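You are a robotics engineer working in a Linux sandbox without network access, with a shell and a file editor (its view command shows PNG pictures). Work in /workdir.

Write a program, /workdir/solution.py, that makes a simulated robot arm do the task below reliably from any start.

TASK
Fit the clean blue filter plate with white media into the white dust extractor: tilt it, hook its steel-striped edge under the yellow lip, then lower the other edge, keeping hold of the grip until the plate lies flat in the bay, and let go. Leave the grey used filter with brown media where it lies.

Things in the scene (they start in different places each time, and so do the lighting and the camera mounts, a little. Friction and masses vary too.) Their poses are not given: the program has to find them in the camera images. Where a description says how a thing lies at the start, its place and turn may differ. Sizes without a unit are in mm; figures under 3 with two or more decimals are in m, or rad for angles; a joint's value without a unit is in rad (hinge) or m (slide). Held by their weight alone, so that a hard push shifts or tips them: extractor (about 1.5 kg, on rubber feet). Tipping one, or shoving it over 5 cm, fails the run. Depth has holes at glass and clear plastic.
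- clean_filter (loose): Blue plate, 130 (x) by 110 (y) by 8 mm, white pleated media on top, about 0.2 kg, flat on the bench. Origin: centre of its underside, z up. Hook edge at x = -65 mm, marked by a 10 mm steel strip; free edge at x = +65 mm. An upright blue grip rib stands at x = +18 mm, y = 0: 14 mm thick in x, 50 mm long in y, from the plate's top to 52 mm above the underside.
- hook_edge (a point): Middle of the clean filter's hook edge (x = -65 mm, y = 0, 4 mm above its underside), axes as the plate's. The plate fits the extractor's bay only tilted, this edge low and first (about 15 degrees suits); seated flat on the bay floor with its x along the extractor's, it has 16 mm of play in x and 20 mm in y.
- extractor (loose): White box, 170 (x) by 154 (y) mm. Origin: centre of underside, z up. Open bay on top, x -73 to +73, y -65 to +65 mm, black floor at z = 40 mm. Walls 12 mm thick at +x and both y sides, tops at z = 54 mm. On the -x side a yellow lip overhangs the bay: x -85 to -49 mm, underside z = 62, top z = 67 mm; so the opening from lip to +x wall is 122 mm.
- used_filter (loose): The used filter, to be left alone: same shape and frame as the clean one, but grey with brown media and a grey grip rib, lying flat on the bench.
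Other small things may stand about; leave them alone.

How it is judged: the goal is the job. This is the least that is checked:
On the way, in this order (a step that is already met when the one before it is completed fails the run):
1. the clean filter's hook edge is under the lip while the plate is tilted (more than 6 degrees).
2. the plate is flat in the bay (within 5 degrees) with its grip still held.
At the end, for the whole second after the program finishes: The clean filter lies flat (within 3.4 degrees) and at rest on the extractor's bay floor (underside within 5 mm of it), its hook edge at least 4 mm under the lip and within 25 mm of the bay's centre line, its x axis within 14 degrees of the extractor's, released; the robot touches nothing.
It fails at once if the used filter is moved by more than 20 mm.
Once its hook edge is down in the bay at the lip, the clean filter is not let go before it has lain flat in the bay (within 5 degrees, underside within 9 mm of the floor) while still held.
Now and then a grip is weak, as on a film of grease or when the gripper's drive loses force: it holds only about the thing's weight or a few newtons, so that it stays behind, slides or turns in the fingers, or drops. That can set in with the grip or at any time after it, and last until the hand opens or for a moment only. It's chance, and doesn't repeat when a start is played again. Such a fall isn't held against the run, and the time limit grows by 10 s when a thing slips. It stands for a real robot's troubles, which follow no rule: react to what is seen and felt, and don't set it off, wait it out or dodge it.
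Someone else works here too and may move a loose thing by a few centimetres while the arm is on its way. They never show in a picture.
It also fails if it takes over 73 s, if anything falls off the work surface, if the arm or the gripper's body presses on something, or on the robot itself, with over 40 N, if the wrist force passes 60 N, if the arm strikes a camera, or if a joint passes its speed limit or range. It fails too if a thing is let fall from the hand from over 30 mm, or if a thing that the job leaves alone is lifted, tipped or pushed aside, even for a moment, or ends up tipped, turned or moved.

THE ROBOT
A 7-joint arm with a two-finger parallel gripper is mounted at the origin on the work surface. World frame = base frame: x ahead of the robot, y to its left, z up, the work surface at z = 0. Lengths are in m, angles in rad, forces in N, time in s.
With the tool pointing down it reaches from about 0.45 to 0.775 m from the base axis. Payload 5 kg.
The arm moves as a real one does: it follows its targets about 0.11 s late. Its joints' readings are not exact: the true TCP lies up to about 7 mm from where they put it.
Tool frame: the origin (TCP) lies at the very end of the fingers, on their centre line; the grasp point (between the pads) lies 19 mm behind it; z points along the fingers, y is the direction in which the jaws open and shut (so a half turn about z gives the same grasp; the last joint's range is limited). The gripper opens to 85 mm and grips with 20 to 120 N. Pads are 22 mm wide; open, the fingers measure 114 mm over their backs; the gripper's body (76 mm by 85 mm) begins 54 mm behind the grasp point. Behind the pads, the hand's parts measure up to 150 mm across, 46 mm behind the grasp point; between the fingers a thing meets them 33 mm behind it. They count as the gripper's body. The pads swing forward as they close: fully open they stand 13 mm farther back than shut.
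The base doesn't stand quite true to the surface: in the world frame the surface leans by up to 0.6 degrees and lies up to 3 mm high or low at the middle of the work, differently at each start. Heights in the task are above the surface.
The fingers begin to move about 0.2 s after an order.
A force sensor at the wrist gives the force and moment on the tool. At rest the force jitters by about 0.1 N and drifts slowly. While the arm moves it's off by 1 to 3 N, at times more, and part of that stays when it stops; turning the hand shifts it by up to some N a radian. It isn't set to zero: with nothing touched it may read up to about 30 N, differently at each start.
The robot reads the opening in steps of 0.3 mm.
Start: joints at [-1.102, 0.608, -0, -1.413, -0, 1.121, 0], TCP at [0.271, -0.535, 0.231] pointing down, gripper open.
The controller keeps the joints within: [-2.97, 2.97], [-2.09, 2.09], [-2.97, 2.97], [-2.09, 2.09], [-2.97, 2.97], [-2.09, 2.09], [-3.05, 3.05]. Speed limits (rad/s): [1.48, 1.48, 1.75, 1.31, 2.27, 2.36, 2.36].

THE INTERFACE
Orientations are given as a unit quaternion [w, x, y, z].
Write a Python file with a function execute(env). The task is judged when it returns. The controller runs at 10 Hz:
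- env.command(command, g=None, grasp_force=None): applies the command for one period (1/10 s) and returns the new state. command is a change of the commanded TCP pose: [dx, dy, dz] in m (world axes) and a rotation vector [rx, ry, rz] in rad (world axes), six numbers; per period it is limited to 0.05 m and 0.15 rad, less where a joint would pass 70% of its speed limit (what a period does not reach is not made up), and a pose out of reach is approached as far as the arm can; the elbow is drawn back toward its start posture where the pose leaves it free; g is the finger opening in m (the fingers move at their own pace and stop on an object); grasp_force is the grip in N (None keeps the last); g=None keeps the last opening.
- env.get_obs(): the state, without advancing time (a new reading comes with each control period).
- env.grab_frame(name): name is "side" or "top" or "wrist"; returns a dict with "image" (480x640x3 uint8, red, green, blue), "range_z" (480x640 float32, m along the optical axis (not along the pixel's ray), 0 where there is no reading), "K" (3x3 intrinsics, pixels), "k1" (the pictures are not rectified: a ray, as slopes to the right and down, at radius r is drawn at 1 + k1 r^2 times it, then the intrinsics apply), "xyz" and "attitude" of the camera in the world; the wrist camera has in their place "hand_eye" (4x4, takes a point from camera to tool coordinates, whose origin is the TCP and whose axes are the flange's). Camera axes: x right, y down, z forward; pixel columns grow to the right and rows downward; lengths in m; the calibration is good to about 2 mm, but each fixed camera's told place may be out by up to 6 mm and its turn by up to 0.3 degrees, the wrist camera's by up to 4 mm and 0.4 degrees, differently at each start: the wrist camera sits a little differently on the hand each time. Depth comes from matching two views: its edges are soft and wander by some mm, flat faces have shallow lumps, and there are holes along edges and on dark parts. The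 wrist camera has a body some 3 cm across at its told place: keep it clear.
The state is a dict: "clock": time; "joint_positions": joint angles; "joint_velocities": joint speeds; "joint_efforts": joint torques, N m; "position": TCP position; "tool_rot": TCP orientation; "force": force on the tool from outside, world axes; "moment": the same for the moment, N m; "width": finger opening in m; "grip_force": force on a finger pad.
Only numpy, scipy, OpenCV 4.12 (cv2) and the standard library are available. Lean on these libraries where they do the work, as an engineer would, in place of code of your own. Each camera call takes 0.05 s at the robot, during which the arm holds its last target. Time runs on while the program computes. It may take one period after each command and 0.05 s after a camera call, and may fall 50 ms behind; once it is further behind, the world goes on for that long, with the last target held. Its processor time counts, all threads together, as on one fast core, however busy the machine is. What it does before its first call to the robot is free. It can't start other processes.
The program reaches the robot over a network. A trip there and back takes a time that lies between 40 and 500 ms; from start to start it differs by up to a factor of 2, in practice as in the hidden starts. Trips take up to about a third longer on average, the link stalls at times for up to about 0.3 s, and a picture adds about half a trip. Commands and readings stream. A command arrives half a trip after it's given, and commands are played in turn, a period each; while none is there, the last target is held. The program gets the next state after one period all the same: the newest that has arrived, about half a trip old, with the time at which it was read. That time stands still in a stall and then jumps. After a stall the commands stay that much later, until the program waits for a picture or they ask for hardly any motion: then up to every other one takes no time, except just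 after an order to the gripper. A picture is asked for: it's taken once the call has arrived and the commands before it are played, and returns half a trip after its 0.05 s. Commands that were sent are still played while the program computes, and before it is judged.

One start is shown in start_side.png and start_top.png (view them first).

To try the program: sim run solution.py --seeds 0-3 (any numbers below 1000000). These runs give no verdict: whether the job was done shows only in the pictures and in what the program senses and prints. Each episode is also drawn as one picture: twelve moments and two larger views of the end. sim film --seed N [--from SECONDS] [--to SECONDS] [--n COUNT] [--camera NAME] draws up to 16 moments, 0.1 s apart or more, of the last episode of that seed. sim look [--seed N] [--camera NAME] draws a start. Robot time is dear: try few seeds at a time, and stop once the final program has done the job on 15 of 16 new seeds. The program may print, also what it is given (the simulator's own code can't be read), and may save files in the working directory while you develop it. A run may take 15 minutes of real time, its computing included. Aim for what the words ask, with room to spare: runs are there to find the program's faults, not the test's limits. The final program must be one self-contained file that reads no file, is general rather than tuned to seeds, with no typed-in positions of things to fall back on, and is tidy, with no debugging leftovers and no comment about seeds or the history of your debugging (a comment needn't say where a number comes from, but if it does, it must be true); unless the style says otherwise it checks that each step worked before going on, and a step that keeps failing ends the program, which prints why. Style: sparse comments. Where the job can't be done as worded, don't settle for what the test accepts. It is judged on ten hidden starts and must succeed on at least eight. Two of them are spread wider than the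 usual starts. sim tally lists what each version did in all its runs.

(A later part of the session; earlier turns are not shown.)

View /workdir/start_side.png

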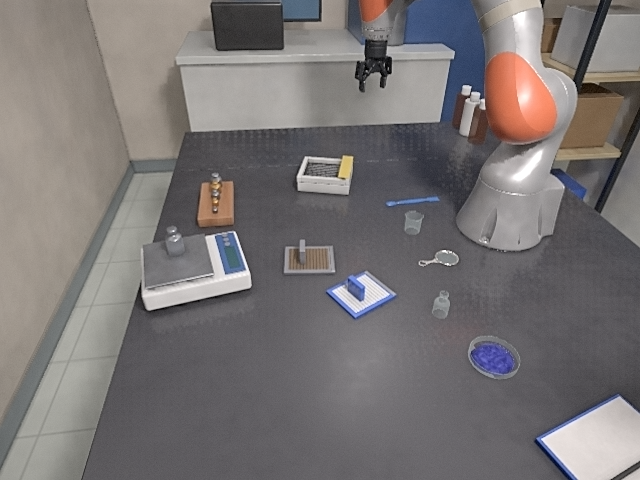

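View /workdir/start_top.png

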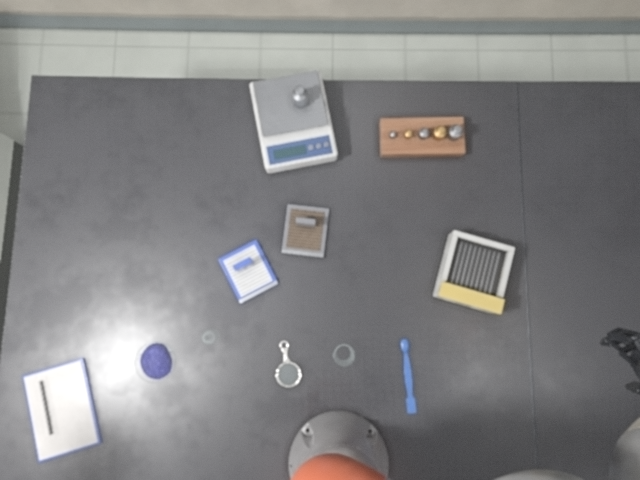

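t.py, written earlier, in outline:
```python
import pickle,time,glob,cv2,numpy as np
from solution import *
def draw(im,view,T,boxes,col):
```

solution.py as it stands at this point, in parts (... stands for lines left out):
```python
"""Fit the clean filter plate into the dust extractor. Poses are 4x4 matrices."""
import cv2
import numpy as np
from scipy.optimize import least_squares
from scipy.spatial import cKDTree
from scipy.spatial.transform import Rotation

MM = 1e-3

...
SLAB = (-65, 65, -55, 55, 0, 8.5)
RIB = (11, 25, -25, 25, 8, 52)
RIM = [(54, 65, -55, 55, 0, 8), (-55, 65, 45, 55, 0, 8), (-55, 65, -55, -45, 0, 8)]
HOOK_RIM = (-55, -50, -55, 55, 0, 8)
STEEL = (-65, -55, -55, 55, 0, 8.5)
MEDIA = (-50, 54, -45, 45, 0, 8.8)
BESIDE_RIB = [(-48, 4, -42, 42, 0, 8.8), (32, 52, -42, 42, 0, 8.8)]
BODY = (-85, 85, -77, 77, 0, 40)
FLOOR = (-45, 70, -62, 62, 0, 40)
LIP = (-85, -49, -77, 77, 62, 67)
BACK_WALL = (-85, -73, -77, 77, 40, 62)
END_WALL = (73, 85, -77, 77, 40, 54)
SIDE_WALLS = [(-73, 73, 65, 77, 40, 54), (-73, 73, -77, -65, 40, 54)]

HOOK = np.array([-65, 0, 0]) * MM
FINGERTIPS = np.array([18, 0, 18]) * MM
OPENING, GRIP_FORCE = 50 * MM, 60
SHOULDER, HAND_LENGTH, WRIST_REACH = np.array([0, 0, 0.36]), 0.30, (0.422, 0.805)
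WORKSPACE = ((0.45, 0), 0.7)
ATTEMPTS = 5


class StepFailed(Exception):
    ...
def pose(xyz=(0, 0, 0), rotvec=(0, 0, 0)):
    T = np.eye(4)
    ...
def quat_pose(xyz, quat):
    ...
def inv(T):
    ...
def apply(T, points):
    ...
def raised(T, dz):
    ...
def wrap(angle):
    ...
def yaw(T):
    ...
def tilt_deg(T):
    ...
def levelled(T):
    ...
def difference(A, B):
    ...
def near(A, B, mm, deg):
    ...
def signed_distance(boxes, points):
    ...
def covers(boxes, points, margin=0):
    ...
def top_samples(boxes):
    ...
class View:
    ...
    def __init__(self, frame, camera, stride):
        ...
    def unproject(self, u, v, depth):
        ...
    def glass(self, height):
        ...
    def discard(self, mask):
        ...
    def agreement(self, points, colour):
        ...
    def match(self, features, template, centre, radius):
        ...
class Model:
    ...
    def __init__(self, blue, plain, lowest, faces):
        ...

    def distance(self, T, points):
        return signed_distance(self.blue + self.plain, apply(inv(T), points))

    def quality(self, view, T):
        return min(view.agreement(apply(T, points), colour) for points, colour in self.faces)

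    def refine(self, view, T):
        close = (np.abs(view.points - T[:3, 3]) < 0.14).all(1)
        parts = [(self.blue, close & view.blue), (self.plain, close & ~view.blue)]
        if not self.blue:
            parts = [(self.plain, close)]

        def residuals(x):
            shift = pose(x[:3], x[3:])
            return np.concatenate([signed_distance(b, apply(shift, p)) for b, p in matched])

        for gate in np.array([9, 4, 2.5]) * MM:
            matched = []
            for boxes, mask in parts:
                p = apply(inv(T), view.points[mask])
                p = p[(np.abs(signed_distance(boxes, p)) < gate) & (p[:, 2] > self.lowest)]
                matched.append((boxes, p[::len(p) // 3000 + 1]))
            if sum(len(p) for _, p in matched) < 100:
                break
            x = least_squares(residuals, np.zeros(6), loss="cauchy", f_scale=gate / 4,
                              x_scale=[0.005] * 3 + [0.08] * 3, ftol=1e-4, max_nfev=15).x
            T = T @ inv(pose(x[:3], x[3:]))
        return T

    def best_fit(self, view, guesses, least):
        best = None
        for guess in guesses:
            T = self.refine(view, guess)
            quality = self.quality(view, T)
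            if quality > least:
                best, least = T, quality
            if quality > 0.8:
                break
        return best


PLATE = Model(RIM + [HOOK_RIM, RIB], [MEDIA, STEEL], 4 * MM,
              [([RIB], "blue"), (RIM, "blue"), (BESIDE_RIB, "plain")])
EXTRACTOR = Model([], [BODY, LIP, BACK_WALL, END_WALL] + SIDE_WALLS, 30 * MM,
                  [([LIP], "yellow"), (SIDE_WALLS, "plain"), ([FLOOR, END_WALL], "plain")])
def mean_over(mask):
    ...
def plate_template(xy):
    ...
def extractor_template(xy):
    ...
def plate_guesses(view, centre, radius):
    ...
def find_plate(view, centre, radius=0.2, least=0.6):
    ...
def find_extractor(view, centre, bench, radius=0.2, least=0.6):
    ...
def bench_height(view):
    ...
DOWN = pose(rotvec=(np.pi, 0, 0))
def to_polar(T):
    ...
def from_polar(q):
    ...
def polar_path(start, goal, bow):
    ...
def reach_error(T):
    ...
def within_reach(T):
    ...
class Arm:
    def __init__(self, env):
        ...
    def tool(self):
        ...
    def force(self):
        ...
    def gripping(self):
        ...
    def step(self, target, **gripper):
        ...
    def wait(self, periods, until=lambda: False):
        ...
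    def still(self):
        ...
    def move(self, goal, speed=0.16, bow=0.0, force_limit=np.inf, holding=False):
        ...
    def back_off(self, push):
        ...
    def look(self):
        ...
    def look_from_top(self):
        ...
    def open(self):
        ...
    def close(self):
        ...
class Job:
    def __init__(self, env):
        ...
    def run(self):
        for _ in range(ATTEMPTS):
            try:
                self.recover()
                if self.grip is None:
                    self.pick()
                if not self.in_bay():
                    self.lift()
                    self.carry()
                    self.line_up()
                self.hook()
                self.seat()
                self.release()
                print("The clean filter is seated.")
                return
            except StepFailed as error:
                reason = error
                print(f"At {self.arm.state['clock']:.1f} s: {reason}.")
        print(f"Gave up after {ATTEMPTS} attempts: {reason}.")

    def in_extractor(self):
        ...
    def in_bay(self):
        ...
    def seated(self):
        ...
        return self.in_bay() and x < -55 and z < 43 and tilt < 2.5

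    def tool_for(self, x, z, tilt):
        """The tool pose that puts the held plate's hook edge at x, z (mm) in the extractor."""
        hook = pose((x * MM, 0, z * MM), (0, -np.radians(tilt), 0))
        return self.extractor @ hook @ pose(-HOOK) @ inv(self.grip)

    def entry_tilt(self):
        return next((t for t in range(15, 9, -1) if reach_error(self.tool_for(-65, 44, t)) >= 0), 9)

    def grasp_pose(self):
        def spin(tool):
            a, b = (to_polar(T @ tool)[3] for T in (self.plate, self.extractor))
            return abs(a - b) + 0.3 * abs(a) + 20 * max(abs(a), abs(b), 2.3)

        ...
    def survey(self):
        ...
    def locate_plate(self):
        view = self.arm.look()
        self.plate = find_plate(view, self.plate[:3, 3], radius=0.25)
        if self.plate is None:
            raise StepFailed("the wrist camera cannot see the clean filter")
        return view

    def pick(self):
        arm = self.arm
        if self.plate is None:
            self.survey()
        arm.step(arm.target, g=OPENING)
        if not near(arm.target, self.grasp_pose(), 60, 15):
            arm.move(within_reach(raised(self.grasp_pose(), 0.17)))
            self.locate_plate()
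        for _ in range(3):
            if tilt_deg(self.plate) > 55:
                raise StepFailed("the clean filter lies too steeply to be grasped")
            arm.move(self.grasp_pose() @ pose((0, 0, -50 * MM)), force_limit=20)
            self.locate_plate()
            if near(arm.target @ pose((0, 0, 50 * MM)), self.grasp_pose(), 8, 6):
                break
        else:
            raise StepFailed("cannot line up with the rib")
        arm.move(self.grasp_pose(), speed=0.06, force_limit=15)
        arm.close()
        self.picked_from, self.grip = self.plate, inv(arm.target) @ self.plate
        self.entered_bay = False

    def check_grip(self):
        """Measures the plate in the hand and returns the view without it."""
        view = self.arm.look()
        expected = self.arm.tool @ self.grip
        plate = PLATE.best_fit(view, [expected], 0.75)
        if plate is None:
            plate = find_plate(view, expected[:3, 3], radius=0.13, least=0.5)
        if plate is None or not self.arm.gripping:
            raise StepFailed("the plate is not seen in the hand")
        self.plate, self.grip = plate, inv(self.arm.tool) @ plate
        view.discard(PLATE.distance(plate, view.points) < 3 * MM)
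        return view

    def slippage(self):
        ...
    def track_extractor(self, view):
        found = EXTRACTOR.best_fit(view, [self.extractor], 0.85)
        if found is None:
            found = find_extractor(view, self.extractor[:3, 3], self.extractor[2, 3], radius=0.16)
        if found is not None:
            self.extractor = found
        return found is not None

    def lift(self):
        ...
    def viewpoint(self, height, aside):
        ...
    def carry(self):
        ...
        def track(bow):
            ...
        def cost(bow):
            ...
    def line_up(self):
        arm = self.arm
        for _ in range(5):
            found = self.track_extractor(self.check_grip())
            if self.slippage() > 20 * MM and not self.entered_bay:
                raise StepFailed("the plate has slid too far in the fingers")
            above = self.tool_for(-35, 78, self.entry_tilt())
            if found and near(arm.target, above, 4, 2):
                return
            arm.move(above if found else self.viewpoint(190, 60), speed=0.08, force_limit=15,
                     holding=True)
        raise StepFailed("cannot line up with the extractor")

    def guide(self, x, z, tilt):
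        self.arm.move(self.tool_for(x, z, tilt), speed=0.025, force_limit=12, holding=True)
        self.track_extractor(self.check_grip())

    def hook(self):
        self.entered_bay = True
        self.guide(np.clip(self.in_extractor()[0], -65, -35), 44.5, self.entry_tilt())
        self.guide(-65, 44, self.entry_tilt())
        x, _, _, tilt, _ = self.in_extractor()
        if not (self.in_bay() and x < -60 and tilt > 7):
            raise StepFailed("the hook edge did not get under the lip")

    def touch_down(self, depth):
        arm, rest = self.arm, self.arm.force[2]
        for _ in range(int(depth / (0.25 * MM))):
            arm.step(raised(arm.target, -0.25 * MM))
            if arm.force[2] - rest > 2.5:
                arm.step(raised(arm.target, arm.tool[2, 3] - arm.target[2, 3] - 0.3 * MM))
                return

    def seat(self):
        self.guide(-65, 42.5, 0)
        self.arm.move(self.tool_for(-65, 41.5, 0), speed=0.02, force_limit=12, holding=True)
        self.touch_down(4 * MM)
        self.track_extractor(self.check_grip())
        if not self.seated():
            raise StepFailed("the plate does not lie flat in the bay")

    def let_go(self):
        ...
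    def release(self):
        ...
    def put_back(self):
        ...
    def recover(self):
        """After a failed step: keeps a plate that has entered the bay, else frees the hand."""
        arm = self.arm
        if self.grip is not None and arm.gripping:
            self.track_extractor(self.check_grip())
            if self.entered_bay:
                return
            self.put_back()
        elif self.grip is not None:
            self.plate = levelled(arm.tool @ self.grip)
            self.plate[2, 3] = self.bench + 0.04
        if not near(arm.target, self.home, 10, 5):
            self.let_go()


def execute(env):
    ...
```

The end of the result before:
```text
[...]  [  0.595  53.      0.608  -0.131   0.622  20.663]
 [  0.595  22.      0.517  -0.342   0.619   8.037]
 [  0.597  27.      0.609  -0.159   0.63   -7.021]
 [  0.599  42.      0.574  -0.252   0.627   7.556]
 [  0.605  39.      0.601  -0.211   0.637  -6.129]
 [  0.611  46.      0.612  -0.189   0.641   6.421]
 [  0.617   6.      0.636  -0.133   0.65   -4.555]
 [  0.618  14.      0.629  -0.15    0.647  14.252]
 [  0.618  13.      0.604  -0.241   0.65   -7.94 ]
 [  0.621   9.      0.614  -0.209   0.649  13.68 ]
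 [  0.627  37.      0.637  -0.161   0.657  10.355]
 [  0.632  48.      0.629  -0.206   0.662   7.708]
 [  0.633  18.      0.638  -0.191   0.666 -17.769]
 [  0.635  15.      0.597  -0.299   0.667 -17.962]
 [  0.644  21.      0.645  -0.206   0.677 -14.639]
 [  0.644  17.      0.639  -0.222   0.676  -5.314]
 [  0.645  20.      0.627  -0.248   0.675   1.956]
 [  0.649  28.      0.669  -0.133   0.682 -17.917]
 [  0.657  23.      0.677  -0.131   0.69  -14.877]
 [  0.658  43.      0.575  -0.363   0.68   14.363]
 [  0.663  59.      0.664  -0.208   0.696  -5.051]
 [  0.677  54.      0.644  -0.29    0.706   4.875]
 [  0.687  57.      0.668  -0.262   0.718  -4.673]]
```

```bash
cd /workdir; python3 - <<'E'
s=open('solution.py').read()
def rep(a,b):
    global s
    assert s.count(a)==1,a
    s=s.replace(a,b)
rep('''    def entry_tilt(self):
        return next((t for t in range(15, 9, -1) if reach_error(self.tool_for(-65, 44, t)) >= 0), 9)
''','''    def entry(self):
        """Hook depth and tilt, both eased where the wrist would come too near the base."""
        for tilt in range(15, 8, -1):
            if reach_error(self.tool_for(SEATED_X, SLIDE_Z, tilt)) >= 0:
                return SEATED_X, tilt
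        return SEATED_X + 6, tilt
''')
rep("OPENING, GRIP_FORCE =","ENTRY_X, SEATED_X, HOVER_Z, SLIDE_Z = -35, -65, 78, 44  # hook edge in the extractor, mm\nOPENING, GRIP_FORCE =")
rep("self.tool_for(-35, 78, self.entry_tilt())","self.tool_for(ENTRY_X, HOVER_Z, self.entry()[1])")
rep('''        self.guide(np.clip(self.in_extractor()[0], -65, -35), 44.5, self.entry_tilt())
        self.guide(-65, 44, self.entry_tilt())
        x, _, _, tilt, _ = self.in_extractor()
        if not (self.in_bay() and x < -60 and tilt > 7):''','''        depth, tilt = self.entry()
        self.guide(np.clip(self.in_extractor()[0], depth, ENTRY_X), SLIDE_Z, tilt)
        self.guide(depth, SLIDE_Z, tilt)
        x, _, _, tilt, _ = self.in_extractor()
        if not (self.in_bay() and x < depth + 4 and tilt > 7):''')
rep("self.guide(-65, 42.5, 0)","self.guide(SEATED_X, FLOOR[5] + 3, 0)")
rep("self.arm.move(self.tool_for(-65, 41.5, 0), speed=0.02, force_limit=12, holding=True)","self.arm.move(self.tool_for(SEATED_X, FLOOR[5] + 2, 0), speed=0.02, force_limit=12,\n                      holding=True)")
rep('''        if not near(arm.target, self.grasp_pose(), 60, 15):
            arm.move(within_reach(raised(self.grasp_pose(), 0.17)))
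            self.locate_plate()
''','''        self.plate = levelled(self.plate)
        arm.move(within_reach(raised(self.grasp_pose(), 0.17)))
        view = self.locate_plate()
        if near(self.plate, self.extractor, 120, 180):
            self.track_extractor(view)
''')
rep('''            raise StepFailed("the wrist camera cannot see the clean filter")
''','''            raise StepFailed("the wrist camera cannot see the clean filter")
        view.discard(PLATE.distance(self.plate, view.points) < 3 * MM)
''')
rep('''                if not self.in_bay():
                    self.lift()''','''                if self.in_bay():
                    self.track_extractor(self.check_grip())
                else:
                    self.lift()''')
rep('''            self.track_extractor(self.check_grip())
            if self.entered_bay:
                return
            self.put_back()''','''            if self.entered_bay:
                return
            with suppress(StepFailed):
                self.check_grip()
            self.put_back()''')
rep('import cv2\n','from contextlib import suppress\n\nimport cv2\n')
rep('''                print("The clean filter is seated.")
''','''                print("Seated: hook edge at x {:.1f}, y {:.1f}, z {:.1f} mm, "
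                      "tilt {:.1f}, turn {:.1f} degrees.".format(*self.in_extractor()))
''')
open('solution.py','w').write(s)
E
cat solution.py dbg.txt > dev.py; sim run dev.py --seeds 44,57,6,12,7
```

```text
seed 44: ran (29.02 s, 1.84 s of it while the program computed)
  peaks (forces smoothed over 0.04 s; joint_speed as a share of its limit): {'wrist_N': 32.03, 'joint_speed': 0.51}
  printed:
    0.0 survey [ 309.1  424.9    5.6    2.2 -108.4]  F [0. 0. 0.] 0 
    4.8 locate_plate [ 302.1  426.1   11.6    1.2 -108.2]  F [-0.1 -0.1 -0.1] 0 
    6.6 locate_plate [ 301.8  426.6   10.9    1.2 -108. ]  F [-0.4 -0.2 -0. ] 0 
    8.7 pick [ 301.8  426.6   10.9    1.2 -108. ] [18.  0. 18.] F [ 0.1 -0.5  3.3] 60 
    10.1 lift [ 302.3  426.9   27.6    1.2 -107.8] [20.6 -1.2 21.2] F [-0.4 -0.1 -1.8] 64 
    14.2 carry [ 302.3  426.9   27.6    1.2 -107.8] [20.6 -1.2 21.2] F [-0.5 -0.6 -2.5] 64 
    14.8 track_extractor [-46.  -19.6 112.4   0.8   1.1] [20.8 -1.4 21.2] F [-0.2 -0.6 -1.3] 64 [1.0, 1.0, 1.0, 1.0, 1.0, 1.0]
    16.3 track_extractor [-33.6  -1.7  78.9  10.   -0.2] [20.7 -1.5 21.2] F [-0.3 -1.  -1.5] 64 [1.0, 0.98, 1.0, 1.0, 1.0, 1.0]
    18.8 track_extractor [-36.3  -1.   44.2  10.1  -0.1] [20.5 -1.4 21.1] F [-0.2 -0.4 -1.5] 64 [1.0, 1.0, 0.96, 0.97, 1.0, 1.0]
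    20.8 track_extractor [-66.4  -1.6  44.   10.    0.2] [21.4 -1.5 21.2] F [-0.4 -0.7 -1.7] 64 [1.0, 0.98, 0.99, 1.0, 1.0, 1.0]
    22.7 track_extractor [-67.8  -0.6  42.3   0.1  -0.4] [22.4 -1.3 21.2] F [-0.7 -0.6 -1.9] 64 [1.0, 0.98, 0.98, 1.0, 1.0, 1.0]
    24.4 touch_down [-67.8  -0.6  42.3   0.1  -0.4] [22.4 -1.3 21.2] F [-4.3  0.3 17.6] 67 
    25.1 track_extractor [-64.8  -3.4  40.    0.2  -0. ] [21.3 -1.3 21.2] F [-3.1 -0.2 10.4] 66 [1.0, 1.0, 1.0, 1.0, 1.0, 1.0]
    27.4 locate_plate [-65.7  -3.6  40.2   0.1   0. ]  F [ 0.  -0.7 -0.4] 0 
    Seated: hook edge at x -65.7, y -3.6, z 40.2 mm, tilt 0.1, turn 0.0 degrees.
    data/run_88560.pkl
seed 57: ran (26.52 s, 1.88 s of it while the program computed)
  peaks (forces smoothed over 0.04 s; joint_speed as a share of its limit): {'wrist_N': 7.82, 'joint_speed': 0.52}
  printed:
    0.0 survey [-137.7  428.2   -1.7    1.2  -87.1]  F [0. 0. 0.] 0 
    3.9 locate_plate [-141.7  423.9    2.8    0.3  -87.5]  F [ 0.4 -0.6  0.2] 0 
    5.5 locate_plate [-141.2  423.8    2.9    0.2  -87.8]  F [ 0.5 -0.5 -0. ] 0 
    7.6 pick [-141.2  423.8    2.9    0.2  -87.8] [18. -0. 18.] F [ 0.3 -0.   4.7] 59 
    8.8 lift [-141.4  424.3   22.9    0.3  -87.5] [18.4 -0.4 18.1] F [ 0.4 -0.4 -2.3] 58 
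    12.1 carry [-141.4  424.3   22.9    0.3  -87.5] [18.4 -0.4 18.1] F [ 1.1 -0.7 -2.5] 58 
    12.7 track_extractor [-47.7 -16.8 116.6   0.2  -0.2] [18.5 -0.6 18.1] F [ 0.7 -0.3 -1.7] 58 [0.99, 1.0, 1.0, 1.0, 1.0, 1.0]
    14.2 track_extractor [-34.   -0.6  78.5  15.1   0.8] [18.5 -0.6 18.1] F [ 0.9 -0.5 -1.3] 58 [1.0, 0.99, 1.0, 1.0, 1.0, 1.0]
    16.4 track_extractor [-36.1  -0.3  43.8  15.   -0.8] [18.8 -0.6 18.1] F [ 0.8 -0.1 -1.9] 58 [1.0, 1.0, 0.98, 1.0, 1.0, 1.0]
    18.4 track_extractor [-64.8   0.8  44.   15.    0.6] [19.1 -0.5 18.1] F [ 0.9 -0.2 -1.4] 58 [1.0, 1.0, 0.87, 1.0, 1.0, 1.0]
    20.6 track_extractor [-66.3  -0.1  42.2   0.1  -0.1] [19.1 -0.5 18.1] F [ 0.6  0.  -1.6] 58 [1.0, 1.0, 1.0, 1.0, 1.0, 1.0]
    22.1 touch_down [-66.3  -0.1  42.2   0.1  -0.1] [19.1 -0.5 18.1] F [-1.2  0.8  5.4] 59 
    22.6 track_extractor [-64.9  -0.7  40.    0.    0.1] [19.  -0.6 18.1] F [-1.4  0.7  5.9] 60 [1.0, 1.0, 1.0, 1.0, 1.0, 1.0]
    25.0 locate_plate [-65.7  -0.9  39.9   0.    0. ]  F [ 0.7 -0.4  0. ] 0 
    Seated: hook edge at x -65.7, y -0.9, z 39.9 mm, tilt 0.0, turn 0.0 degrees.
    data/run_22838.pkl
seed 6: ran (50.13 s, 2.58 s of it while the program computed)
  peaks (forces smoothed over 0.04 s; joint_speed as a share of its limit): {'wrist_N': 13.17, 'joint_speed': 0.45}
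  printed:
    0.0 survey [-90.3 229.3   4.    2.3 173.7]  F [0. 0. 0.] 0 
    5.4 locate_plate [-94.  229.3  -1.2   1.6 173.5]  F [-0.8 -0.7 -0. ] 0 
    7.0 locate_plate [-92.8 230.1  -1.6   1.6 173.6]  F [-0.7 -0.5  0.1] 0 
    9.0 pick [-92.8 230.1  -1.6   1.6 173.6] [18.  0. 18.] F [-1.  -0.8  4.8] 59 
    10.3 lift [-92.9 230.2  -1.6   1.6 173.7] [18.2  0.2 38. ] F [-0.7 -0.4 -1.2] 15 
    At 10.3 s: the plate slid in the fingers as it was lifted.
    11.6 put_back [-92.8 230.1  -1.6   1.6 173.6] [18.1  0.1 38. ] F [-0.7 -0.8 -1.6] 15 
    14.6 locate_plate [-94.  228.8  -1.4   1.5 172.9]  F [-0.7 -0.4 -0.1] 0 
    16.3 locate_plate [-92.1 229.8  -1.6   1.6 173.7]  F [-0.8 -0.7  0.2] 0 
    18.4 pick [-92.1 229.8  -1.6   1.6 173.7] [18.  0. 18.] F [-1.2 -0.9  4.4] 59 
    19.7 lift [-92.4 230.3  -1.6   1.5 173.9] [18.   0.4 38. ] F [-0.2 -0.7 -0.3] 5 
    At 19.7 s: the plate slid in the fingers as it was lifted.
    21.1 put_back [-92.1 229.8  -1.6   1.6 173.7] [18.2  0.3 38. ] F [-0.6 -0.7 -0.7] 5 
    24.2 locate_plate [-92.6 229.8  -1.3   1.5 173.7]  F [-0.6 -0.7 -0.4] 0 
    25.9 locate_plate [-91.7 229.9  -1.5   1.6 173.9]  F [-0.6 -0.3  0. ] 0 
    27.9 pick [-91.7 229.9  -1.5   1.6 173.9] [18.  0. 18.] F [-1.2 -0.3  5. ] 59 
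    29.2 lift [-92.6 229.5  18.1   1.6 173.9] [17.7  0.3 18.2] F [-0.8 -0.8 -2.3] 58 
    33.7 carry [-92.6 229.5  18.1   1.6 173.9] [17.7  0.3 18.2] F [-0.5 -0.2 -1.4] 58 
    35.4 track_extractor [-50.5  19.5 125.2   2.4  -1.8] [18.2  0.5 18.3] F [ 0.1  0.1 -2. ] 58 [1.0, 1.0, 1.0, 1.0, 1.0, 1.0]
    36.8 track_extractor [-34.5  -5.3  79.2  15.    2.2] [18.2  0.7 18.3] F [ 0.2 -0.1 -1.9] 58 [1.0, 1.0, 1.0, 1.0, 0.92, 1.0]
    37.8 track_extractor [-34.9   0.9  77.9  14.9  -0.2] [18.   0.6 18.2] F [-0.  -0.4 -2. ] 58 [1.0, 1.0, 1.0, 0.97, 0.92, 1.0]
    40.0 track_extractor [-35.5   0.2  43.9  15.1  -0.5] [18.4  0.7 18.3] F [-0.3 -0.3 -1.7] 58 [1.0, 0.99, 0.97, 1.0, 0.91, 1.0]
    42.0 track_extractor [-66.1  -1.5  43.6  15.    0.9] [19.6  0.7 18.3] F [ 0.2 -0.  -1.9] 58 [1.0, 1.0, 1.0, 1.0, 0.93, 1.0]
    44.3 track_extractor [-65.4   3.9  42.5   0.1  -2.3] [19.   0.6 18.3] F [ 0.1 -0.1 -2.3] 58 [1.0, 1.0, 0.96, 1.0, 1.0, 1.0]
    45.9 touch_down [-65.4   3.9  42.5   0.1  -2.3] [19.   0.6 18.3] F [-3.1  0.7 10.6] 60 
    46.5 track_extractor [-64.4  -0.3  40.    0.1   0.2] [18.4  0.6 18.3] F [-2.2 -0.3  7.4] 60 [1.0, 1.0, 0.86, 1.0, 1.0, 1.0]
    48.6 locate_plate [-65.   -0.4  40.1   0.    0.5]  F [-0.   0.4 -0.1] 0 
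    Seated: hook edge at x -65.0, y -0.4, z 40.1 mm, tilt 0.0, turn 0.5 degrees.
    data/run_60749.pkl
seed 12: ran (27.27 s, 1.57 s of it while the program computed)
  peaks (forces smoothed over 0.04 s; joint_speed as a share of its limit): {'wrist_N': 14.51, 'joint_speed': 0.51}
  printed:
    0.0 survey [-263.5  535.3   -1.3    1.2   58.6]  F [0. 0. 0.] 0 
    4.6 locate_plate [-262.4  525.1    3.3    0.9   58.7]  F [-0.2  0.1 -0.1] 0 
    6.3 locate_plate [-262.5  525.2    3.6    0.9   58.8]  F [-0.1  0.3  0.3] 0 
    8.3 pick [-262.5  525.2    3.6    0.9   58.8] [18.  0. 18.] F [0.1 0.4 3.4] 59 
    9.6 lift [-262.7  526.    23.4    1.    58.6] [17.2 -0.2 18. ] F [-0.1 -0.2 -1.2] 59 
    12.7 carry [-262.7  526.    23.4    1.    58.6] [17.2 -0.2 18. ] F [-1.2 -1.5 -1.1] 59 
    13.2 track_extractor [-50.7  20.8 114.4   0.8   1.5] [16.9 -0.1 17.9] F [-0.4  0.6 -1.3] 59 [1.0, 1.0, 1.0, 1.0, 1.0, 1.0]
    14.8 track_extractor [-34.6  -1.8  78.2  15.1  -0.4] [17.1 -0.1 17.9] F [-0.3  0.2 -1.3] 59 [1.0, 1.0, 1.0, 1.0, 1.0, 1.0]
    17.0 track_extractor [-35.2   0.1  43.7  14.9  -0.3] [17.2 -0.1 18. ] F [-0.4  0.2 -1.2] 59 [1.0, 1.0, 0.94, 1.0, 1.0, 1.0]
    19.0 track_extractor [-65.5  -0.5  43.9  15.    0.2] [17.6 -0.1 17.9] F [ 0.1  0.1 -1.4] 59 [1.0, 1.0, 0.99, 1.0, 0.99, 1.0]
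    21.3 track_extractor [-65.7   0.5  42.7   0.    0.3] [17.3 -0.1 18. ] F [-0.4  0.2 -1.4] 59 [1.0, 1.0, 1.0, 1.0, 1.0, 1.0]
    22.9 touch_down [-65.7   0.5  42.7   0.    0.3] [17.3 -0.1 18. ] F [-4.3  1.6 10.6] 60 
    23.4 track_extractor [-65.   -0.4  39.9   0.    0.1] [17.3 -0.1 18. ] F [-3.9  1.1  8.9] 60 [1.0, 1.0, 0.82, 1.0, 1.0, 1.0]
    25.8 locate_plate [-65.1  -0.4  39.8   0.   -0. ]  F [-0.5  0.2 -0.2] 0 
    Seated: hook edge at x -65.1, y -0.4, z 39.8 mm, tilt 0.0, turn -0.0 degrees.
    data/run_47936.pkl
seed 7: ran (27.08 s, 1.82 s of it while the program computed)
  peaks (forces smoothed over 0.04 s; joint_speed as a share of its limit): {'wrist_N': 22.0, 'joint_speed': 0.48}
  printed:
    0.0 survey [-62.5 420.8   7.1   3.7  -3.5]  F [0. 0. 0.] 0 
    4.9 locate_plate [-63.9 418.7   6.2   0.7  -2.7]  F [-0.7 -0.4  0.1] 0 
    6.6 locate_plate [-63.3 418.8   6.6   0.5  -2.3]  F [-0.6 -0.   0.6] 0 
    8.7 pick [-63.3 418.8   6.6   0.5  -2.3] [18.  0. 18.] F [-0.6 -0.7  3.3] 59 
    9.9 lift [-65.3 418.1  26.4   0.5  -1.8] [19.7 -0.3 18.1] F [-0.7  0.2 -1.3] 59 
    12.4 carry [-65.3 418.1  26.4   0.5  -1.8] [19.7 -0.3 18.1] F [-0.1 -1.3 -2. ] 59 
    13.0 track_extractor [-47.9 -16.8 119.5   0.8   0. ] [19.5 -0.4 18.1] F [-0.1  0.3 -1.3] 59 [1.0, 1.0, 1.0, 1.0, 1.0, 1.0]
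    14.6 track_extractor [-34.1   0.6  78.8  15.1   0.6] [19.4 -0.5 18. ] F [-0.9 -0.5 -1.3] 59 [1.0, 1.0, 1.0, 1.0, 1.0, 1.0]
    16.9 track_extractor [-35.5  -0.1  43.9  14.9  -0.5] [19.4 -0.4 18.1] F [-0.6 -0.  -1.5] 59 [1.0, 1.0, 0.99, 1.0, 1.0, 1.0]
    19.0 track_extractor [-65.4  -0.6  44.   15.    0.4] [19.9 -0.4 18. ] F [-0.6 -0.1 -1.6] 59 [1.0, 1.0, 0.96, 1.0, 0.99, 1.0]
    21.3 track_extractor [-65.7   1.1  42.1   0.1  -0.7] [20.  -0.4 18.1] F [-0.7 -0.1 -1.2] 59 [1.0, 1.0, 0.93, 1.0, 1.0, 1.0]
    22.9 touch_down [-65.7   1.1  42.1   0.1  -0.7] [20.  -0.4 18.1] F [-4.6  2.  16.1] 61 
    23.4 track_extractor [-64.9   0.   40.1   0.2   0.1] [19.9 -0.3 18.1] F [-4.4  1.9 13. ] 61 [1.0, 1.0, 0.98, 1.0, 1.0, 1.0]
    25.6 locate_plate [-64.7   0.1  40.    0.2  -0.1]  F [-0.6 -0.1  0.3] 0 
    Seated: hook edge at x -64.7, y 0.1, z 40.0 mm, tilt 0.2, turn -0.1 degrees.
    data/run_32612.pkl
seed 6 drawn, picture: /workdir/pics/film_11_6.png
seed 7 drawn, picture: /workdir/pics/film_11_7.png
seed 12 drawn, picture: /workdir/pics/film_11_12.png
seed 44 drawn, picture: /workdir/pics/film_11_44.png
seed 57 drawn, picture: /workdir/pics/film_11_57.png
5 run
```

```bash
cd /workdir; sim film --seed 6 --from 8.2 --to 10.4 --n 8 --camera wrist
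python3 - <<'E'
s=open('solution.py').read()
def rep(a,b):
    global s
    assert s.count(a)==1,a
    s=s.replace(a,b)
rep("def refine(self, view, T):","def refine(self, view, T, gates=(9, 4, 2.5)):")
rep("np.array([9, 4, 2.5]) * MM","np.array(gates) * MM")
rep('''    def best_fit(self''','''    def track(self, view, T):
        T = self.refine(view, T, gates=(3, 2))
        return T if self.quality(view, T) > 0.8 else None

    def best_fit(self''')
rep("PLATE.best_fit(view, [expected], 0.75)","PLATE.track(view, expected)")
rep("EXTRACTOR.best_fit(view, [self.extractor], 0.85)","EXTRACTOR.track(view, self.extractor)")
a=s.index("    def touch_down");b=s.index("        self.track_extractor(self.check_grip())\n        if not self.seated()")
s=s[:a]+'''    def touch_down(self):
        """The contact is stiff, so the target never runs far ahead of the readings."""
        arm, rest = self.arm, self.arm.force[2]
        for _ in range(35):
            if arm.force[2] - rest > 2:
                return
            lead = arm.tool[2, 3] - arm.target[2, 3]
            arm.step(raised(arm.target, -np.clip(0.4 * MM - lead, 0, 0.15 * MM)))

    def seat(self):
        self.guide(SEATED_X, FLOOR[5] + 3, 0)
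        self.arm.move(self.tool_for(SEATED_X, FLOOR[5] + 1.2, 0), speed=0.02, force_limit=12,
                      holding=True)
        self.touch_down()
'''+s[b:]
open('solution.py','w').write(s)
E
cat > t5.py <<'E'
from t import *
import sys
cv2.setNumThreads(1)
for fn in sys.argv[1:]:
    print(fn);E=None;H=None
    for f,c,st in pickle.load(open(fn,'rb'))[-7:-1]:
        v=View(f,c,st);T=c@inv(f['hand_eye'])
        P=find_plate(v,T[:3,3]) if H is None else PLATE.track(v,T@H)
        H=inv(T)@P
        v.discard(PLATE.distance(P,v.points)<.003)
        E=find_extractor(v,T[:3,3],bench_height(v)) if E is None else EXTRACTOR.track(v,E)
        print(*s(inv(H),PLATE,v)[:2],*s(E,EXTRACTOR,v))
E
python3 t5.py data/run_{88560,60749,32612,17301}.pkl
```

```text
picture: /workdir/pics/part_0_6.png
data/run_88560.pkl
[20.8  -1.41 21.21] [179.98   0.06  89.58] [ 436.78 -119.5     0.69] [-0.63  0.27 19.18] [1. 1. 1.]
[20.44 -1.59 21.17] [-180.      0.03   89.39] [ 435.8  -119.53   -0.16] [-0.59  0.31 18.78] [1.   0.99 1.  ]
[20.6  -1.41 21.19] [-179.98    0.07   89.72] [ 436.33 -119.54   -0.33] [-0.56  0.3  18.83] [1.   0.99 0.97]
[20.67 -1.53 21.19] [179.99   0.1   89.59] [ 435.76 -119.5    -0.41] [-0.48  0.32 18.69] [1.   0.98 0.99]
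[22.26 -1.3  21.21] [-179.95    0.09   89.88] [ 436.34 -119.95    0.29] [-0.54  0.4  18.86] [1.   0.99 0.99]
[21.63 -1.27 21.21] [179.95   0.14  90.17] [ 436.19 -119.8     0.27] [-0.6   0.39 18.79] [1.   0.99 0.88]
data/run_60749.pkl
[18.1   0.69 18.24] [179.89  -0.02 -91.73] [ 651.72 -156.54    3.18] [ 3.1   0.67 -4.75] [0.61 1.   1.  ]
Traceback (most recent call last):
  File "/workdir/t5.py", line 12, in <module>
    print(*s(inv(H),PLATE,v)[:2],*s(E,EXTRACTOR,v))
    ~~~~~^^^^^^^^^^^^^^^^^^^^^^^^^^^^^^^^^^^^^^^^^^
TypeError: Value after * must be an iterable, not NoneType
```

```bash
cd /workdir; cat > t5.py <<'E'
from t import *
import sys
cv2.setNumThreads(1)
for fn in sys.argv[1:]:
    print(fn);E=None;H=None;A=[]
    for f,c,st in pickle.load(open(fn,'rb'))[-7:-1]:
        v=View(f,c,st);T=c@inv(f['hand_eye'])
        P=find_plate(v,T[:3,3]) if H is None else PLATE.track(v,T@H)
        H=inv(T)@P
        v.discard(PLATE.distance(P,v.points)<.003)
        E=None if E is None else EXTRACTOR.track(v,E)
        if E is None: print('search');E=find_extractor(v,T[:3,3],bench_height(v))
        print(*s(inv(H),PLATE,v)[:2],*s(E,EXTRACTOR,v))
        im=f['image'][...,::-1].copy();im[::2,::2][v.colours['yellow'][::2,::2]]=(255,0,255);draw(im,v,E,[LIP,END_WALL]+SIDE_WALLS,(0,255,0));A.append(im)
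    cv2.imwrite('m.png',np.vstack([np.hstack(A[i*3:i*3+3]) for i in range(2)]))
E
python3 t5.py data/run_{32612,17301,60749}.pkl
```

View /workdir/m.png

View /workdir/pics/part_0_6.png

```text
data/run_32612.pkl
search
[19.54 -0.45 18.11] [-180.     -0.02   89.27] [ 499.74 -167.07   -3.18] [  0.31   0.42 -10.43] [1. 1. 1.]
[19.53 -0.47 18.04] [-180.     -0.08   89.36] [ 499.04 -166.67   -3.97] [  0.35   0.47 -10.86] [1. 1. 1.]
[19.44 -0.37 18.07] [-179.98   -0.07   89.46] [ 499.17 -167.43   -3.85] [  0.32   0.42 -10.76] [1.   1.   0.99]
[19.96 -0.41 18.02] [179.99  -0.13  89.25] [ 499.16 -167.43   -3.98] [  0.35   0.37 -11.01] [1.   1.   0.96]
[19.97 -0.39 18.07] [-179.99   -0.07   89.47] [ 499.55 -167.61   -3.12] [  0.35   0.41 -10.77] [1.   1.   0.94]
[19.79 -0.31 18.08] [179.94  -0.12  89.6 ] [ 499.58 -167.53   -3.17] [  0.33   0.43 -10.73] [1. 1. 1.]
data/run_17301.pkl
search
[21.06 -0.33 18.45] [179.82   0.03  89.52] [ 455.76 -111.06   -0.77] [ 0.32  1.16 18.13] [0.99 1.   1.  ]
[20.76 -0.45 18.43] [179.81   0.01  89.52] [ 456.05 -110.35   -1.95] [ 0.32  1.06 18.09] [0.99 0.98 1.  ]
[20.78 -0.36 18.44] [179.77   0.04  89.4 ] [ 456.05 -110.     -2.13] [ 0.4   1.15 18.07] [1.   1.   0.96]
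[22.07 -0.39 18.45] [179.85   0.09  89.96] [ 455.97 -109.72   -2.21] [ 0.38  1.09 18.14] [1.   1.   0.99]
[21.96 -0.26 18.45] [179.85   0.04  89.89] [ 456.09 -110.64   -1.11] [ 0.32  1.14 18.23] [1.   0.98 0.84]
search
[21.98 -0.18 18.  ] [179.87  -0.28  89.86] [ 455.18 -108.6    -1.12] [ 0.32  1.14 18.06] [1.   1.   0.97]
data/run_60749.pkl
search
[18.1   0.69 18.24] [179.89  -0.02 -91.73] [ 651.72 -156.54    3.18] [ 3.1   0.67 -4.75] [0.61 1.   1.  ]
search
Traceback (most recent call last):
  File "/workdir/t5.py", line 13, in <module>
    print(*s(inv(H),PLATE,v)[:2],*s(E,EXTRACTOR,v))
    ~~~~~^^^^^^^^^^^^^^^^^^^^^^^^^^^^^^^^^^^^^^^^^^
TypeError: Value after * must be an iterable, not NoneType
```

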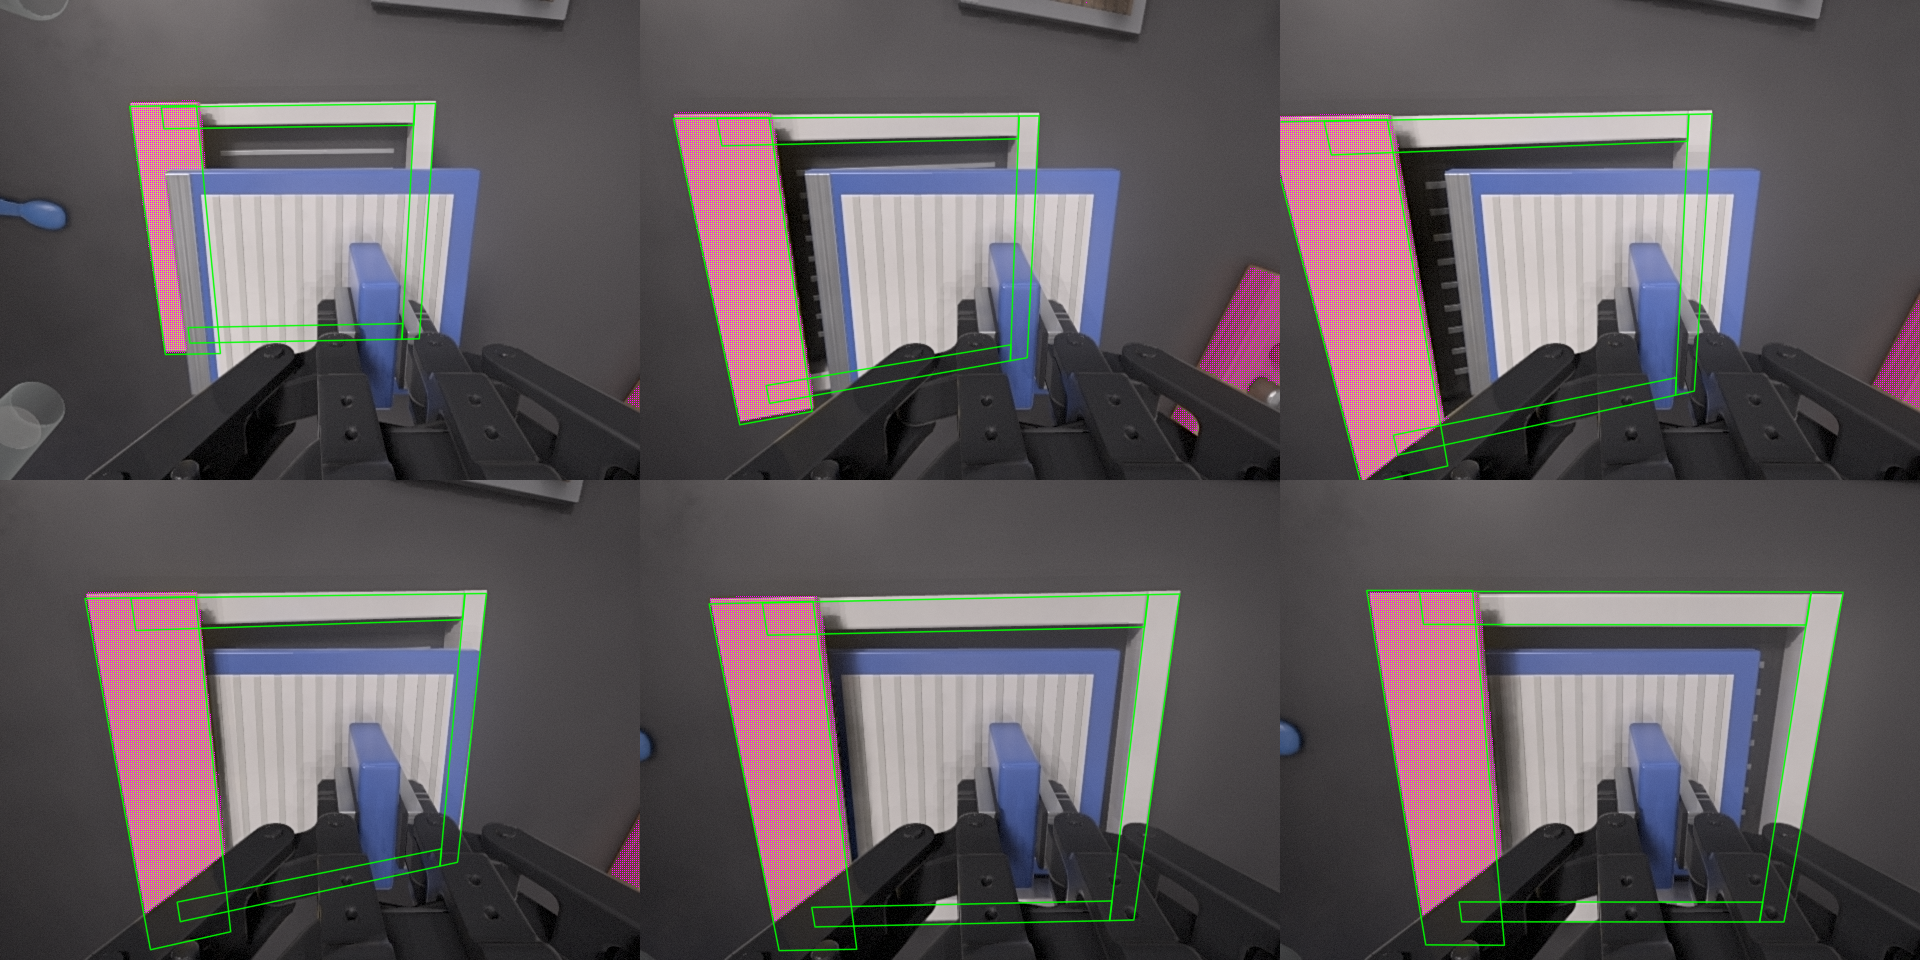

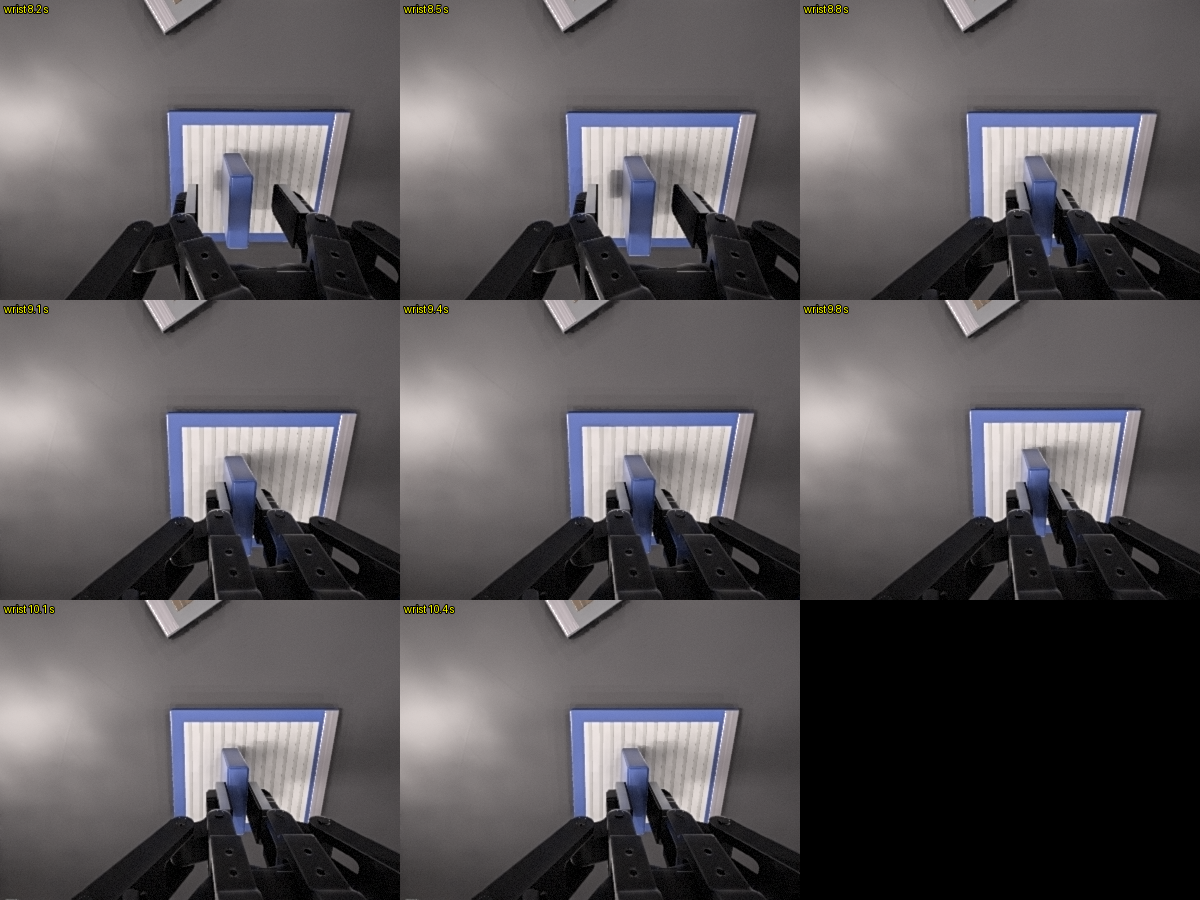

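```bash
cd /workdir; cat > t6.py <<'E'
from t import *
A=[]
for f,c,st in pickle.load(open('data/run_60749.pkl','rb'))[-8:-5]:
    v=View(f,c,st);T=c@inv(f['hand_eye']);P=find_plate(v,T[:3,3]);v.discard(PLATE.distance(P,v.points)<.003)
    bench=bench_height(v);print(bench);view=v
    z = (view.points[:, 2] - bench) / MM
    features = [view.yellow & (z > 55) & (z < 80), ~view.yellow & (z > 47) & (z < 62),(z > 30) & (z <= 47), z < 20]
    im=f['image'][...,::-1].copy();im[::2,::2][v.colours['yellow'][::2,::2]]=(255,0,255)
    for G in v.match(features,extractor_template,T[:3,3],.16):
        G=raised(G,bench);print(*s(G,EXTRACTOR,v),*s(EXTRACTOR.refine(v,G),EXTRACTOR,v))
    A.append(np.vstack([im,f['image'][...,::-1]]))
cv2.imwrite('m.png',np.hstack(A))
E
python3 t6.py
```

View /workdir/m.png

```text
-3.478714036547759e-05
[ 654.29 -160.19   -0.03] [ 0.  0. -6.] [1. 1. 1.] [ 652.14 -159.87    1.1 ] [ 0.57  0.78 -4.76] [1. 1. 1.]
[ 662.29 -156.19   -0.03] [  0.   0. -96.] [0.   1.   0.99] [ 661.09 -152.52    1.15] [ -0.84   0.63 -94.73] [0. 1. 1.]
[ 658.29 -160.19   -0.03] [  0.   0. 174.] [0. 1. 1.] [ 659.47 -160.59    1.01] [ -0.55  -0.75 175.78] [0. 1. 1.]
[ 638.29 -172.19   -0.03] [ 0.  0. 24.] [0.4  0.23 0.96] [ 652.15 -159.87    1.1 ] [ 0.57  0.78 -4.76] [1. 1. 1.]
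[ 658.29 -168.19   -0.03] [ 0.  0. 66.] [0.27 0.15 0.96] [ 657.51 -154.83    0.83] [ 0.79 -0.19 78.25] [0.19 0.31 1.  ]
-0.0013268285081508568
[ 656.07 -162.01   -1.33] [ 0.  0. -6.] [1.   0.99 1.  ] [ 651.72 -156.54    3.18] [ 3.1   0.67 -4.75] [0.61 1.   1.  ]
[ 656.07 -146.01   -1.33] [ 0.  0. 24.] [0.65 0.32 0.16] [ 662.17 -154.83    3.11] [3.17 0.27 3.8 ] [0.5  0.6  0.87]
[ 664.07 -154.01   -1.33] [  0.   0. -96.] [0.07 1.   1.  ] [ 661.95 -151.99    0.93] [ -0.75   1.06 -96.49] [0.08 1.   1.  ]
[ 536.07 -118.01   -1.33] [  0.   0. 162.] [0.92 0.   0.  ] [ 518.71 -146.23    6.44] [ -0.01  -0.7  174.87] [0.07 0.   0.  ]
[ 668.07 -146.01   -1.33] [  0.   0. -36.] [0.94 0.32 0.68] [ 652.05 -156.45    3.25] [ 3.17  0.72 -5.05] [0.57 1.   1.  ]
-0.0013207092581369873
[ 655.77 -159.46   -1.32] [ 0.  0. -6.] [1. 1. 1.] [ 651.69 -156.57    3.05] [ 3.03  0.73 -4.78] [0.58 1.   1.  ]
[ 659.77 -151.46   -1.32] [ 0.  0. 24.] [0.59 0.28 0.82] [ 662.49 -155.33    3.  ] [3.11 0.36 2.36] [0.49 0.72 0.91]
[ 659.77 -151.46   -1.32] [  0.   0. -96.] [0. 1. 1.] [ 657.29 -151.92    0.28] [ -0.78   0.58 -92.68] [0. 1. 1.]
[ 671.77 -155.46   -1.32] [  0.   0. -36.] [0.88 0.25 0.77] [ 651.84 -156.58    3.09] [ 3.06  0.75 -4.95] [0.57 1.   1.  ]
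[ 535.77 -127.46   -1.32] [  0.   0. 162.] [0.88 0.   0.02] [ 534.48 -139.1    -4.27] [ -4.14   6.97 170.13] [0.66 0.   0.  ]
```

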